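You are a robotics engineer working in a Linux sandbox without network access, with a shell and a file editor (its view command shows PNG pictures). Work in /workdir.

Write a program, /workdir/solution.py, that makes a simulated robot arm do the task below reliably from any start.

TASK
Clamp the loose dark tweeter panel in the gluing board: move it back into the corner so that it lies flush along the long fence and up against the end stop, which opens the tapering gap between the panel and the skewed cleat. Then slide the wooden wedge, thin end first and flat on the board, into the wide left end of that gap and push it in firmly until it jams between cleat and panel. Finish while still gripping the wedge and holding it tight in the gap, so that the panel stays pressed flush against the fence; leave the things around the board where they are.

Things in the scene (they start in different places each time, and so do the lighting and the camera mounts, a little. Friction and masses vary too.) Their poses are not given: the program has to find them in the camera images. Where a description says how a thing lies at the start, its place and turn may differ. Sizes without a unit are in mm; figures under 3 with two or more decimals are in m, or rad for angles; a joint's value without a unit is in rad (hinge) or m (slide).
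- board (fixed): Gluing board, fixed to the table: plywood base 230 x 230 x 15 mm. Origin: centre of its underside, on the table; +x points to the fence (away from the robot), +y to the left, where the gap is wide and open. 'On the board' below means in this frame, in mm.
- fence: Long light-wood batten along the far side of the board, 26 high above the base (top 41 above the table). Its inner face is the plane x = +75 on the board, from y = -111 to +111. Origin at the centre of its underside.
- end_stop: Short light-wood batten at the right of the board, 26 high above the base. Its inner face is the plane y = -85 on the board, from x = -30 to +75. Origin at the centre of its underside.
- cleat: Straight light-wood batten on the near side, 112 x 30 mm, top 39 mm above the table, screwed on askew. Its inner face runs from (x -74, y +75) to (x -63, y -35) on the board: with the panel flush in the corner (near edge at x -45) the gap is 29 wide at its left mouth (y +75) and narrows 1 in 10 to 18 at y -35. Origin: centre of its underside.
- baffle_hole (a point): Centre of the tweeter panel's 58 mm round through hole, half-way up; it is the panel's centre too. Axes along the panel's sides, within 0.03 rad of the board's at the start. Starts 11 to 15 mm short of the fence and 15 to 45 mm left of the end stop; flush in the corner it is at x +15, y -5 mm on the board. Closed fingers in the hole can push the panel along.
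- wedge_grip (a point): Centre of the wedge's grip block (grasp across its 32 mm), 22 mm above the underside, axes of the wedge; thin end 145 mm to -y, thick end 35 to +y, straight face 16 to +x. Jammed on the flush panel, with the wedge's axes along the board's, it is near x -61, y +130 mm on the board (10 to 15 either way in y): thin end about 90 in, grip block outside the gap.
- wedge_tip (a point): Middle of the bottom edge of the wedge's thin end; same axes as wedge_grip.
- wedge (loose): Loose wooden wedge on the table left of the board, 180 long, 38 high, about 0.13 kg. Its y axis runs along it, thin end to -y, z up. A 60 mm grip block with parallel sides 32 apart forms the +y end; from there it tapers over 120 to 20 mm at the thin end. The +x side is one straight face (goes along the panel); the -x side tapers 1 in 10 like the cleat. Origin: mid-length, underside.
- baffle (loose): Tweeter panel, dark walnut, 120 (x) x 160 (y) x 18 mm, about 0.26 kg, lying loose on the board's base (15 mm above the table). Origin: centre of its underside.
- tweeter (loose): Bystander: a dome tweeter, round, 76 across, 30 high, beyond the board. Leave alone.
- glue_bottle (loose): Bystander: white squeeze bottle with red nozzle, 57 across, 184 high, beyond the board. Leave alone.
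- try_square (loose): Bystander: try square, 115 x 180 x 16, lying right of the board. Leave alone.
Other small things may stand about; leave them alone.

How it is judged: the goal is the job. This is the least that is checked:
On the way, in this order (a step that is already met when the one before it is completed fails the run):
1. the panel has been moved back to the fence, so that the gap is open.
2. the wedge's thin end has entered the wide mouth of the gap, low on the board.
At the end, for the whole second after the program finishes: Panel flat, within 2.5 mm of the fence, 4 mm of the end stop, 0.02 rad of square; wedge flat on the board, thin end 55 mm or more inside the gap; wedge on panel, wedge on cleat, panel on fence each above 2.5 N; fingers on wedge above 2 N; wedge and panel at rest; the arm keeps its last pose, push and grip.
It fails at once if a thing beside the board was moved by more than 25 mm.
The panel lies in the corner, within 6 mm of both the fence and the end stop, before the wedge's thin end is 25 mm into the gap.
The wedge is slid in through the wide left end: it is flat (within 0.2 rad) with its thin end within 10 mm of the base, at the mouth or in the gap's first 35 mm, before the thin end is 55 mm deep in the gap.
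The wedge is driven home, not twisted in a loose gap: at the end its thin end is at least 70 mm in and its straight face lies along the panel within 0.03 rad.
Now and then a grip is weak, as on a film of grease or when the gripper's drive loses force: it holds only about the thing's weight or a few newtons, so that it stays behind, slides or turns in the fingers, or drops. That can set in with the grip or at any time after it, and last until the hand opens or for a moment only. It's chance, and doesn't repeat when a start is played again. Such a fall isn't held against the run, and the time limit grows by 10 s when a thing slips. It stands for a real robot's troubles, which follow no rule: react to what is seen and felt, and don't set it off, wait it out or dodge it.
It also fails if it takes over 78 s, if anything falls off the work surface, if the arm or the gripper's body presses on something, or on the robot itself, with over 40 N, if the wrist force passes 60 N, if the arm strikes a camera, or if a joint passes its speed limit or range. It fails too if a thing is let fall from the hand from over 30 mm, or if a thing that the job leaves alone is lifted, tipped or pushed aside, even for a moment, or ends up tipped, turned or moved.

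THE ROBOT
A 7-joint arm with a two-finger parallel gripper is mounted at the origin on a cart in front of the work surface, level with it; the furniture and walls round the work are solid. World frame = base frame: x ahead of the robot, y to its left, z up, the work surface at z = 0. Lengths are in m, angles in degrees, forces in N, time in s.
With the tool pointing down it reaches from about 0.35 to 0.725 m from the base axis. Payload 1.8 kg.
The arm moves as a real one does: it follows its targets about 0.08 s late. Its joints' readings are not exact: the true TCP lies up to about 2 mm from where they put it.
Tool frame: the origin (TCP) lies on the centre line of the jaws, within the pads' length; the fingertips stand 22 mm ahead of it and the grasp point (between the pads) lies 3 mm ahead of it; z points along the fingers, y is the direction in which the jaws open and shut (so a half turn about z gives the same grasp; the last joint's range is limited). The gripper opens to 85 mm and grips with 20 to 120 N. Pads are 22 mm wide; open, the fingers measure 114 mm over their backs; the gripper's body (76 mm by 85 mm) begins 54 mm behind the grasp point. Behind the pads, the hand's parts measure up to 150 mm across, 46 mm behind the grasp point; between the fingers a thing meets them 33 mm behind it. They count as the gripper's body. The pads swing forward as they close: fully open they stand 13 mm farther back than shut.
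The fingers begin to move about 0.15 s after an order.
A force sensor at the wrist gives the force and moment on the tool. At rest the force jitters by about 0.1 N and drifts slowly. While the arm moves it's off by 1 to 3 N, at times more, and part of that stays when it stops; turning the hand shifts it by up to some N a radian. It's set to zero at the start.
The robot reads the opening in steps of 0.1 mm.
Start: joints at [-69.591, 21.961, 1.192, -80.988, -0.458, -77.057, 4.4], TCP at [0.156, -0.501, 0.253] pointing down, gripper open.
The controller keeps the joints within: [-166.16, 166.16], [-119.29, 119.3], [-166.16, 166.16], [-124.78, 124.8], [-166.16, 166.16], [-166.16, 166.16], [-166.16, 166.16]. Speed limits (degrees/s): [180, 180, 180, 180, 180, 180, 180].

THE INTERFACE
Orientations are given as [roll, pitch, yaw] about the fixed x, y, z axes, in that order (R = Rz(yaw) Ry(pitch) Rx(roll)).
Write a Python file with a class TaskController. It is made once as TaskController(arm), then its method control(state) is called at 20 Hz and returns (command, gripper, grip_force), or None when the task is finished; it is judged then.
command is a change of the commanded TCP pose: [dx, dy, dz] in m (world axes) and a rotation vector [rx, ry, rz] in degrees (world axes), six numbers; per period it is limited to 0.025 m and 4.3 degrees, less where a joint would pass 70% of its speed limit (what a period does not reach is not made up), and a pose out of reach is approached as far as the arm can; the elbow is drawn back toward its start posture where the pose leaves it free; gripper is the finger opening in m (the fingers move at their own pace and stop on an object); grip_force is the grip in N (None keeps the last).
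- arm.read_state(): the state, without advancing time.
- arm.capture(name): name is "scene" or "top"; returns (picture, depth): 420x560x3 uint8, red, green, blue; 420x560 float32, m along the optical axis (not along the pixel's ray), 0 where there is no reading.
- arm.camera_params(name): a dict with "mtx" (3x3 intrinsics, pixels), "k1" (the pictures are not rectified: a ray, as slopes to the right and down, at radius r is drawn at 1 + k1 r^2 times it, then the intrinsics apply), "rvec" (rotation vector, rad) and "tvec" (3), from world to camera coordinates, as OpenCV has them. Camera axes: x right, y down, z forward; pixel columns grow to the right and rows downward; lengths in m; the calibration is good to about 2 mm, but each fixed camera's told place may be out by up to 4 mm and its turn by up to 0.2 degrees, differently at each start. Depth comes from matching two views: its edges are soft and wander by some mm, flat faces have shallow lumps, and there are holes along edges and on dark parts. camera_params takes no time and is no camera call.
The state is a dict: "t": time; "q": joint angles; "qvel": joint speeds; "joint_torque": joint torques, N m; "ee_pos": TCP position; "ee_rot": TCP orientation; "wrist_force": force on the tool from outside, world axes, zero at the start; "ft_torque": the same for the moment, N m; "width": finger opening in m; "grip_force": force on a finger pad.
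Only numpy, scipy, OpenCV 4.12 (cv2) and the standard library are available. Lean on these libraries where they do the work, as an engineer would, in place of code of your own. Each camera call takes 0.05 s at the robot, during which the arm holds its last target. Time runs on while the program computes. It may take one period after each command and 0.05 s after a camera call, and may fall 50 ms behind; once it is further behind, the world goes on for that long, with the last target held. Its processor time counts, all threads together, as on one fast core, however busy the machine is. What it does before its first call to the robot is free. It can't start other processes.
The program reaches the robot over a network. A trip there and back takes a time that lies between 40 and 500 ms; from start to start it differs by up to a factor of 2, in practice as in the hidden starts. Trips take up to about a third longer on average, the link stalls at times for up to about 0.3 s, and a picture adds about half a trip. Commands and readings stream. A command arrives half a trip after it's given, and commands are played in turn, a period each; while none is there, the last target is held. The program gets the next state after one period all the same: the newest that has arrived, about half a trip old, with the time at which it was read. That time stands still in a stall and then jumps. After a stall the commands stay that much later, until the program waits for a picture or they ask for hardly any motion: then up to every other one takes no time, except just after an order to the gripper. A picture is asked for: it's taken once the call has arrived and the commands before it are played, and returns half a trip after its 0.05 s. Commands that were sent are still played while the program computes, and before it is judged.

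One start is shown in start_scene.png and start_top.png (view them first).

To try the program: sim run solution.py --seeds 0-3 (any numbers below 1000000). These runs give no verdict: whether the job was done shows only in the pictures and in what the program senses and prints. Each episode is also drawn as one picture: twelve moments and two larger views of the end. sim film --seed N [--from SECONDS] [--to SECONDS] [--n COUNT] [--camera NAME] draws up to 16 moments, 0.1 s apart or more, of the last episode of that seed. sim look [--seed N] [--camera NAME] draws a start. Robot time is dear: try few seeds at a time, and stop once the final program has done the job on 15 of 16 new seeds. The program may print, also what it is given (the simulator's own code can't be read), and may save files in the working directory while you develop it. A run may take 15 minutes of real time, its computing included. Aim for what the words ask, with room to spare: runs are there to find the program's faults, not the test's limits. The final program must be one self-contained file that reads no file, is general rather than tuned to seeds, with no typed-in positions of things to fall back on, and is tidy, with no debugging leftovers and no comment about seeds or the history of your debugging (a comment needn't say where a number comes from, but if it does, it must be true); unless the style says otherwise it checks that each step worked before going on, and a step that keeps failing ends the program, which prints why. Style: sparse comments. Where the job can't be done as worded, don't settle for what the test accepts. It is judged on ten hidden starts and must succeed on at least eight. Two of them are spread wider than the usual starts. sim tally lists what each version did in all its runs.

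View /workdir/start_scene.png

View /workdir/start_top.png

```bash
cd /workdir; ls -la; sim --help; sim run --help; sim look --help; sim film --help; nproc; python3 -c "import cv2,scipy,numpy;print(cv2.__version__,scipy.__version__,numpy.__version__)"; python3 -c "import matplotlib"
```

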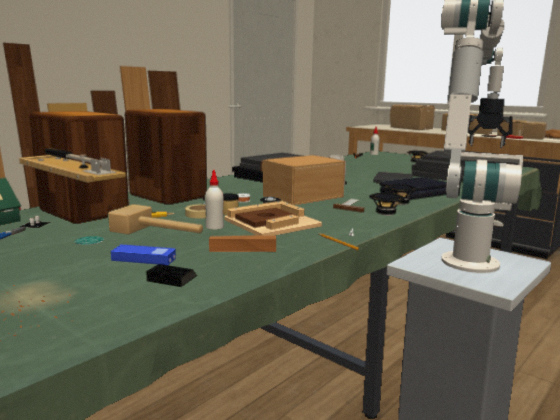

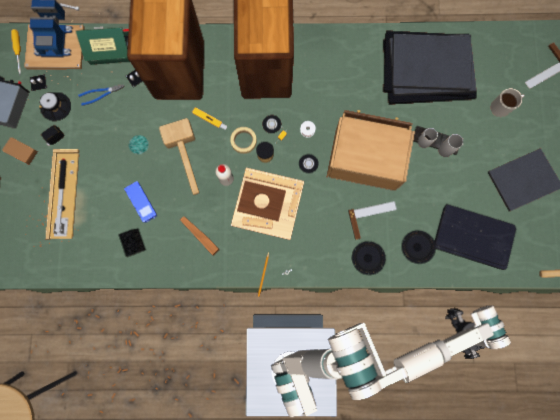

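```text
total 656
drwxr-xr-x  3 agent agent   4096 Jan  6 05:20 .
drwxr-xr-x 23 root  root    4096 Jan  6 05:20 ..
drwxr-xr-x  2 agent agent   4096 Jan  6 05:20 pics
-rw-r--r--  1 agent agent 357301 Jan  1  1970 start_scene.png
-rw-r--r--  1 agent agent 297929 Jan  1  1970 start_top.png
usage: sim [-h] {run,look,film,tally} ...

positional arguments:
  {run,look,film,tally}

options:
  -h, --help            show this help message and exit
usage: sim run [-h] [--seeds SEEDS] [--film] program

positional arguments:
  program

options:
  -h, --help     show this help message and exit
  --seeds SEEDS
  --film
usage: sim look [-h] [--seed SEED] [--camera CAMERA]

options:
  -h, --help       show this help message and exit
  --seed SEED
  --camera CAMERA
usage: sim film [-h] [--seed SEED] [--from START] [--to STOP] [--n N]
                [--camera CAMERA]

options:
  -h, --help       show this help message and exit
  --seed SEED
  --from START
  --to STOP
  --n N
  --camera CAMERA
4
4.12.0 1.16.1 2.3.5
Traceback (most recent call last):
  File "<string>", line 1, in <module>
    import matplotlib
ModuleNotFoundError: No module named 'matplotlib'
```

```bash
cd /workdir; mkdir -p data; cat > grab.py <<'E'
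import numpy as np, pickle, os, time
class TaskController:
    def __init__(s, arm):
        s.arm=arm
        d={}
        d['st']=arm.read_state()
        for n in ('top','scene'):
            d[n]=[arm.capture(n) for _ in range(3)]
            d[n+'_p']=arm.camera_params(n)
        print(d['st'], d['top_p'], d['scene_p'], arm.read_state()['t'])
        k=len(os.listdir('/workdir/data'))
        pickle.dump(d,open('/workdir/data/g%02d.pkl'%k,'wb'))
    def control(s,state):
        return None
E
sim run grab.py --seeds 0-3; ls data pics; sim tally
```

```text
seed 0: ran (1.97 s)
  peaks (forces smoothed over 0.04 s; joint_speed as a share of its limit): {'wrist_N': 0.05, 'joint_speed': 0.0}
  printed:
    {'t': 0.0, 'q': array([-6.95972958e+01,  2.19630482e+01,  1.47944068e+00, -8.12072719e+01,
           -7.25311749e-02, -7.70727632e+01,  4.17882620e+00]), 'qvel': array([-0.16183603, -0.07053619, -0.14064621,  0.03587258, -0.16106806,
            0.2486965 ,  0.00763957]), 'joint_torque': array([-1.38852546e-01, -2.23101740e+01, -9.08152056e-01,  7.39717289e+00,
           -4.37766740e-01, -7.94295129e-02,  1.01196863e-02]), 'ee_pos': array([ 0.15904445, -0.49886273,  0.25148621]), 'ee_rot': array([-179.53575298,    0.27067189,  -72.36436195]), 'wrist_force': array([0., 0., 0.]), 'ft_torque': array([-0.00335676, -0.00217127, -0.00504909]), 'grip_force': 0.0, 'width': 0.08542799999999999} {'mtx': array([[464.34797874,   0.        , 275.48621882],
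           [  0.        , 464.34797874, 211.05939338],
           [  0.        ,   0.        ,   1.        ]]), 'k1': 0.037996879809442094, 'rvec': array([ 2.1370486 , -2.12808598,  0.18519763]), 'tvec': array([0.06219476, 0.59505222, 1.65325602])} {'mtx': array([[486.91418453,   0.        , 279.5015591 ],
           [  0.        , 486.91418453, 204.24255371],
           [  0.        ,   0.        ,   1.        ]]), 'k1': 0.0472411459372905, 'rvec': array([ 0.710746  , -2.06887615,  1.59626499]), 'tvec': array([0.45865291, 0.10916799, 1.2541943 ])} 0.6583
seed 1: ran (2.23 s)
  peaks (forces smoothed over 0.04 s; joint_speed as a share of its limit): {'wrist_N': 0.05, 'joint_speed': 0.0}
  printed:
    {'t': 0.0, 'q': array([-6.95970202e+01,  2.19633009e+01,  1.47905621e+00, -8.12075463e+01,
           -7.24532969e-02, -7.70720340e+01,  4.17828128e+00]), 'qvel': array([-0.14120225, -0.01813378,  0.12856151,  0.157941  , -0.14335588,
            0.14159108,  0.0480649 ]), 'joint_torque': array([-1.37375691e-01, -2.22991847e+01, -9.02869145e-01,  7.41025431e+00,
           -4.27977695e-01, -7.52088883e-02,  9.94762486e-03]), 'ee_pos': array([ 0.15904482, -0.49886431,  0.25148235]), 'ee_rot': array([-179.53579757,    0.27046497,  -72.36391938]), 'wrist_force': array([0., 0., 0.]), 'ft_torque': array([ 0.0049825 , -0.01139972,  0.00337272]), 'grip_force': 0.0, 'width': 0.08542799999999999} {'mtx': array([[464.34797874,   0.        , 275.48621882],
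           [  0.        , 464.34797874, 211.05939338],
           [  0.        ,   0.        ,   1.        ]]), 'k1': 0.037996879809442094, 'rvec': array([ 2.12361978, -2.16429426,  0.16820502]), 'tvec': array([0.05673312, 0.56383535, 1.66133616])} {'mtx': array([[486.91418453,   0.        , 279.5015591 ],
           [  0.        , 486.91418453, 204.24255371],
           [  0.        ,   0.        ,   1.        ]]), 'k1': 0.0472411459372905, 'rvec': array([ 0.75578641, -2.05768055,  1.59403245]), 'tvec': array([0.50296154, 0.12027163, 1.25017141])} 0.8917
seed 2: ran (1.97 s)
  peaks (forces smoothed over 0.04 s; joint_speed as a share of its limit): {'wrist_N': 0.05, 'joint_speed': 0.0}
  printed:
    {'t': 0.0, 'q': array([-6.95966491e+01,  2.19633103e+01,  1.47923352e+00, -8.12072976e+01,
           -7.27532368e-02, -7.70718128e+01,  4.17846501e+00]), 'qvel': array([ 0.06722715,  0.03816475,  0.0607738 , -0.0669962 , -0.16077464,
            0.06959363,  0.00444763]), 'joint_torque': array([-1.39050796e-01, -2.23092716e+01, -9.19293381e-01,  7.39705303e+00,
           -4.34756130e-01, -7.86836912e-02, -1.76687630e-03]), 'ee_pos': array([ 0.15904916, -0.49886613,  0.25148389]), 'ee_rot': array([-179.53598993,    0.26998871,  -72.36350445]), 'wrist_force': array([0., 0., 0.]), 'ft_torque': array([ 0.00125482,  0.0065465 , -0.00356547]), 'grip_force': 0.0, 'width': 0.08542799999999999} {'mtx': array([[464.34797874,   0.        , 275.48621882],
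           [  0.        , 464.34797874, 211.05939338],
           [  0.        ,   0.        ,   1.        ]]), 'k1': 0.037996879809442094, 'rvec': array([ 2.10032521, -2.16288907,  0.17423716]), 'tvec': array([0.06957801, 0.57751523, 1.68095518])} {'mtx': array([[486.91418453,   0.        , 279.5015591 ],
           [  0.        , 486.91418453, 204.24255371],
           [  0.        ,   0.        ,   1.        ]]), 'k1': 0.0472411459372905, 'rvec': array([ 0.75735308, -2.06639438,  1.60016611]), 'tvec': array([0.46386571, 0.12545558, 1.2538385 ])} 0.6417
seed 3: ran (2.1 s)
  peaks (forces smoothed over 0.04 s; joint_speed as a share of its limit): {'wrist_N': 0.05, 'joint_speed': 0.0}
  printed:
    {'t': 0.0, 'q': array([-6.95969165e+01,  2.19632607e+01,  1.47895816e+00, -8.12073290e+01,
           -7.20822527e-02, -7.70721792e+01,  4.17855194e+00]), 'qvel': array([-0.00642686,  0.06601318, -0.05163271, -0.0341429 , -0.22913642,
           -0.05136925, -0.01395333]), 'joint_torque': array([-1.27893888e-01, -2.23045788e+01, -9.13556038e-01,  7.38701711e+00,
           -4.35041829e-01, -7.23052809e-02,  1.22411189e-02]), 'ee_pos': array([ 0.15904682, -0.49886406,  0.25148389]), 'ee_rot': array([-179.53546808,    0.27038023,  -72.36426108]), 'wrist_force': array([0., 0., 0.]), 'ft_torque': array([-0.00331607, -0.00460993, -0.00704939]), 'grip_force': 0.0, 'width': 0.08542799999999999} {'mtx': array([[464.34797874,   0.        , 275.48621882],
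           [  0.        , 464.34797874, 211.05939338],
           [  0.        ,   0.        ,   1.        ]]), 'k1': 0.037996879809442094, 'rvec': array([ 2.12395725, -2.15128136,  0.16543053]), 'tvec': array([0.05991354, 0.576616  , 1.67951002])} {'mtx': array([[486.91418453,   0.        , 279.5015591 ],
           [  0.        , 486.91418453, 204.24255371],
           [  0.        ,   0.        ,   1.        ]]), 'k1': 0.0472411459372905, 'rvec': array([ 0.78122395, -2.0540115 ,  1.61664622]), 'tvec': array([0.4798436 , 0.14974903, 1.25457034])} 0.775
4 run
data:
g00.pkl
g01.pkl
g02.pkl
g03.pkl

pics:
version 1, grab.py: 4 runs, on seeds 0-3; peak wrist force 0 N, highest fall 0 mm, largest shift of a thing to be left alone 0 mm
The program as it stands hasn't run.
```

```bash
cd /workdir; cat > lib0.py <<'E'
import numpy as np, cv2, pickle
def proj(P,c):
    R=cv2.Rodrigues(np.array(c['rvec']))[0]; X=P@R.T+c['tvec']
    u=X[...,:2]/X[...,2:]; u=u*(1+c['k1']*(u**2).sum(-1,keepdims=True))
    K=c['mtx']; return u*[K[0,0],K[1,1]]+[K[0,2],K[1,2]]
def cloud(d,c):
    K=c['mtx']; v,u=np.mgrid[:420,:560]
    p=np.stack([(u-K[0,2])/K[0,0],(v-K[1,2])/K[1,1]],-1); q=p.copy()
    for _ in range(5): q=p/(1+c['k1']*(q**2).sum(-1,keepdims=True))
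    X=np.concatenate([q,np.ones((420,560,1))],-1)*d[...,None]
    R=cv2.Rodrigues(np.array(c['rvec']))[0]; return (X-c['tvec'])@R
E
cat > v1.py <<'E'
from lib0 import *
rows=[]
for k in range(4):
    d=pickle.load(open('data/g%02d.pkl'%k,'rb')); row=[]
    for n in('top','scene'):
        c=d[n+'_p']; R=cv2.Rodrigues(c['rvec'])[0]; print(n,-R.T@c['tvec'])
        im,dp=d[n][0]
        u,v=proj(np.array([.56,.1,0]),c).astype(int)
        sl=np.s_[v-55:v+55,u-80:u+80]
        z=cloud(dp,c)[...,2]; zi=cv2.applyColorMap(np.clip((z+.01)/.06*255,0,255).astype('u1'),cv2.COLORMAP_JET); zi[dp==0]=0
        row+= [cv2.resize(im[sl][...,::-1],None,fx=3,fy=3,interpolation=cv2.INTER_CUBIC),cv2.resize(zi[sl],None,fx=3,fy=3,interpolation=0)]
    rows.append(np.hstack(row))
cv2.imwrite('o.png',np.vstack(rows))
E
python3 v1.py
```

View /workdir/o.png

```text
top [0.30385593 0.06700702 1.73043129]
scene [-0.40196791  1.20558497  0.42458235]
top [0.29062435 0.04899335 1.75417   ]
scene [-0.40599197  1.20367354  0.43515745]
top [0.30610738 0.04844272 1.74950882]
scene [-0.39708976  1.21489799  0.43927668]
top [0.30610571 0.05556145 1.72753552]
scene [-0.38666204  1.22338561  0.42916692]
```

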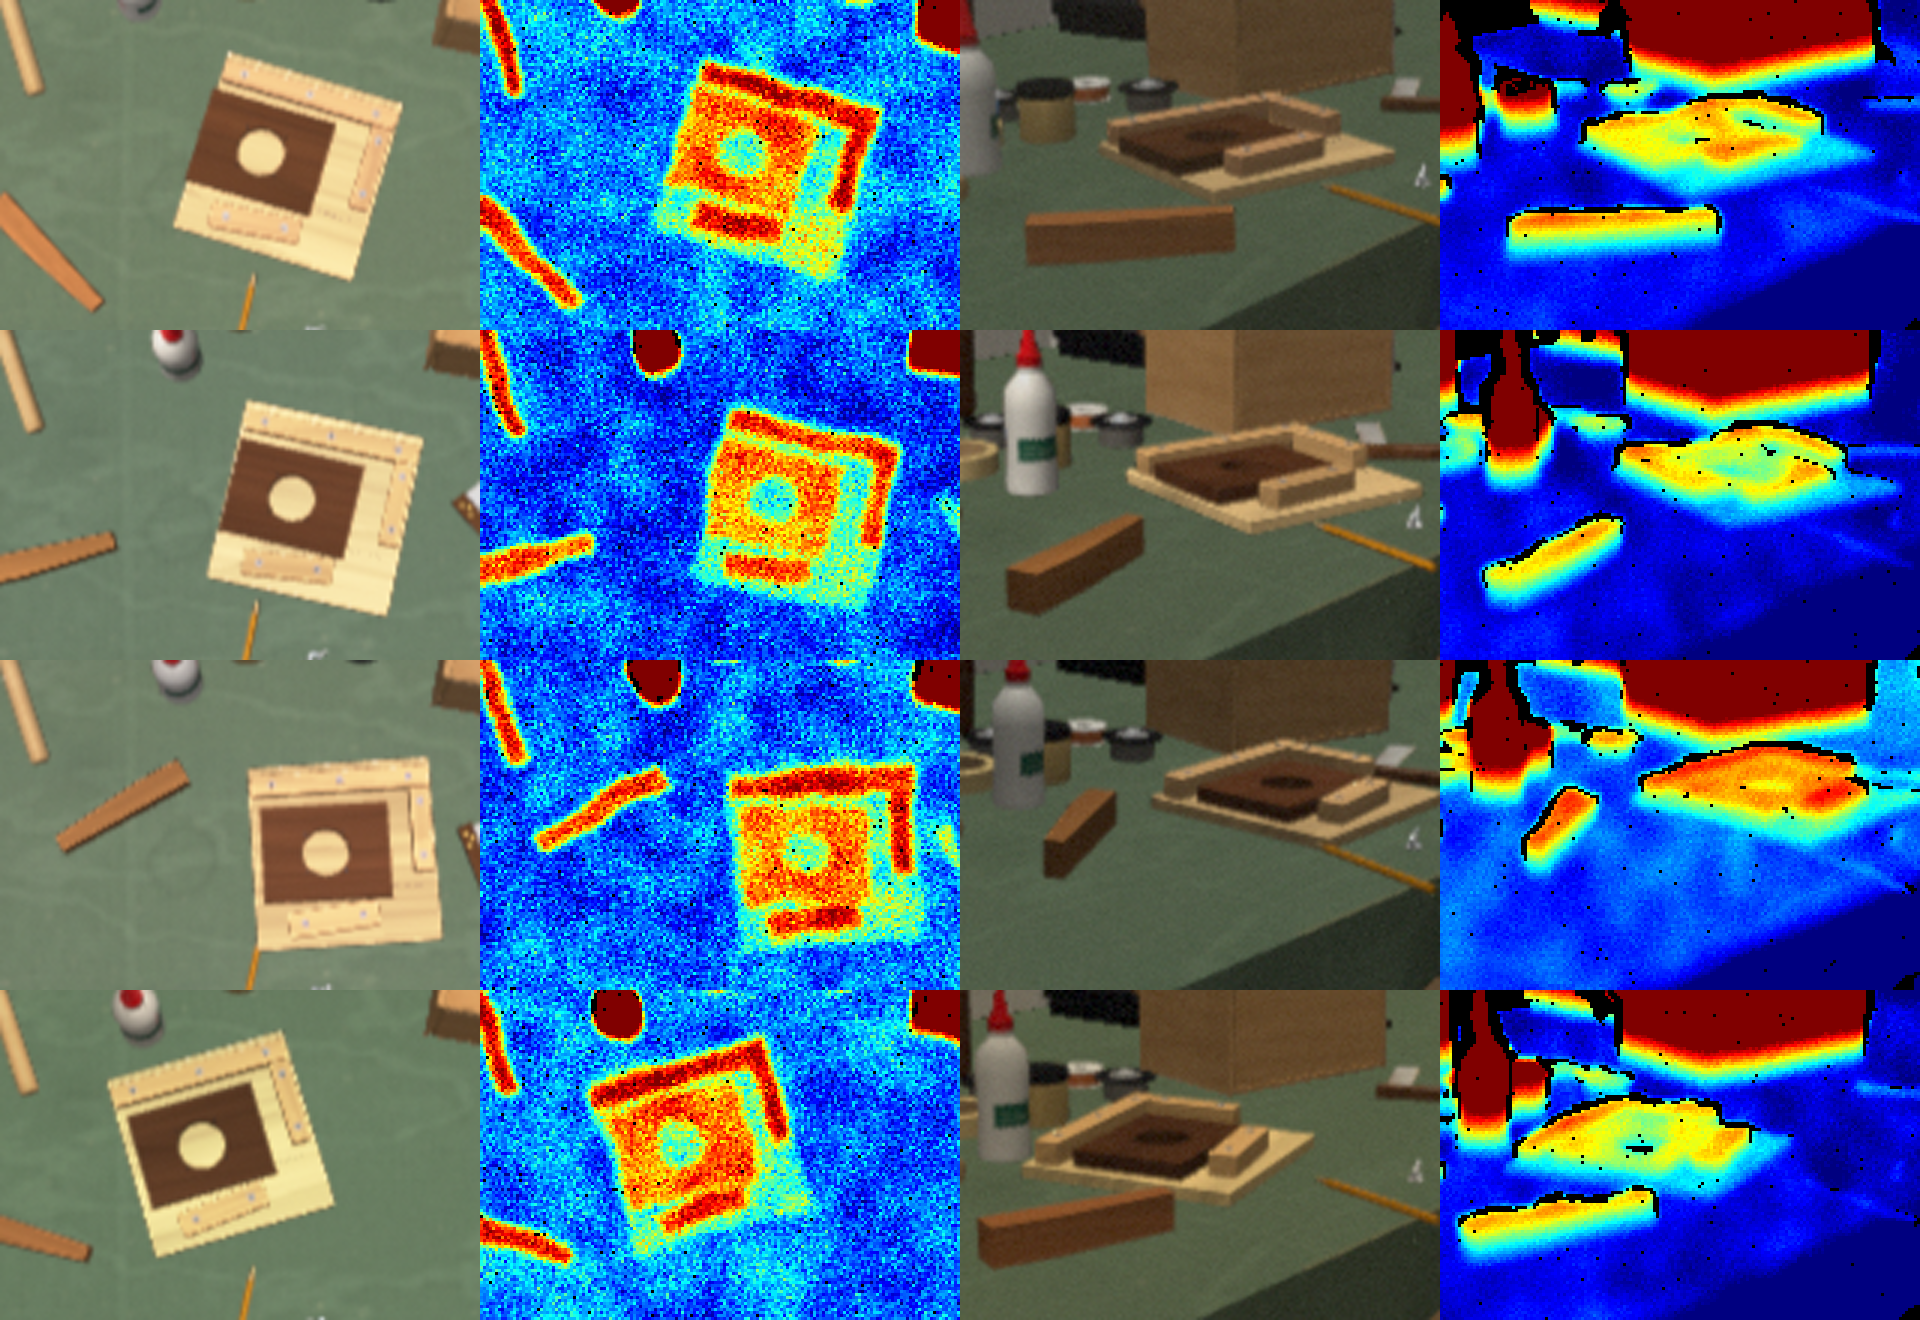

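```bash
cd /workdir; for s in 4 5 6 7 8 9 10 11 12 13 14 15 16 17 18 19; do sim look --seed $s --camera top; done; ls pics
```

```text
picture: /workdir/pics/look_1.png
picture: /workdir/pics/look_2.png
picture: /workdir/pics/look_3.png
picture: /workdir/pics/look_4.png
picture: /workdir/pics/look_5.png
picture: /workdir/pics/look_6.png
picture: /workdir/pics/look_7.png
picture: /workdir/pics/look_8.png
picture: /workdir/pics/look_9.png
picture: /workdir/pics/look_10.png
picture: /workdir/pics/look_11.png
picture: /workdir/pics/look_12.png
picture: /workdir/pics/look_13.png
picture: /workdir/pics/look_14.png
picture: /workdir/pics/look_15.png
picture: /workdir/pics/look_16.png
look_1.png
look_10.png
look_11.png
look_12.png
look_13.png
look_14.png
look_15.png
look_16.png
look_2.png
look_3.png
look_4.png
look_5.png
look_6.png
look_7.png
look_8.png
look_9.png
```

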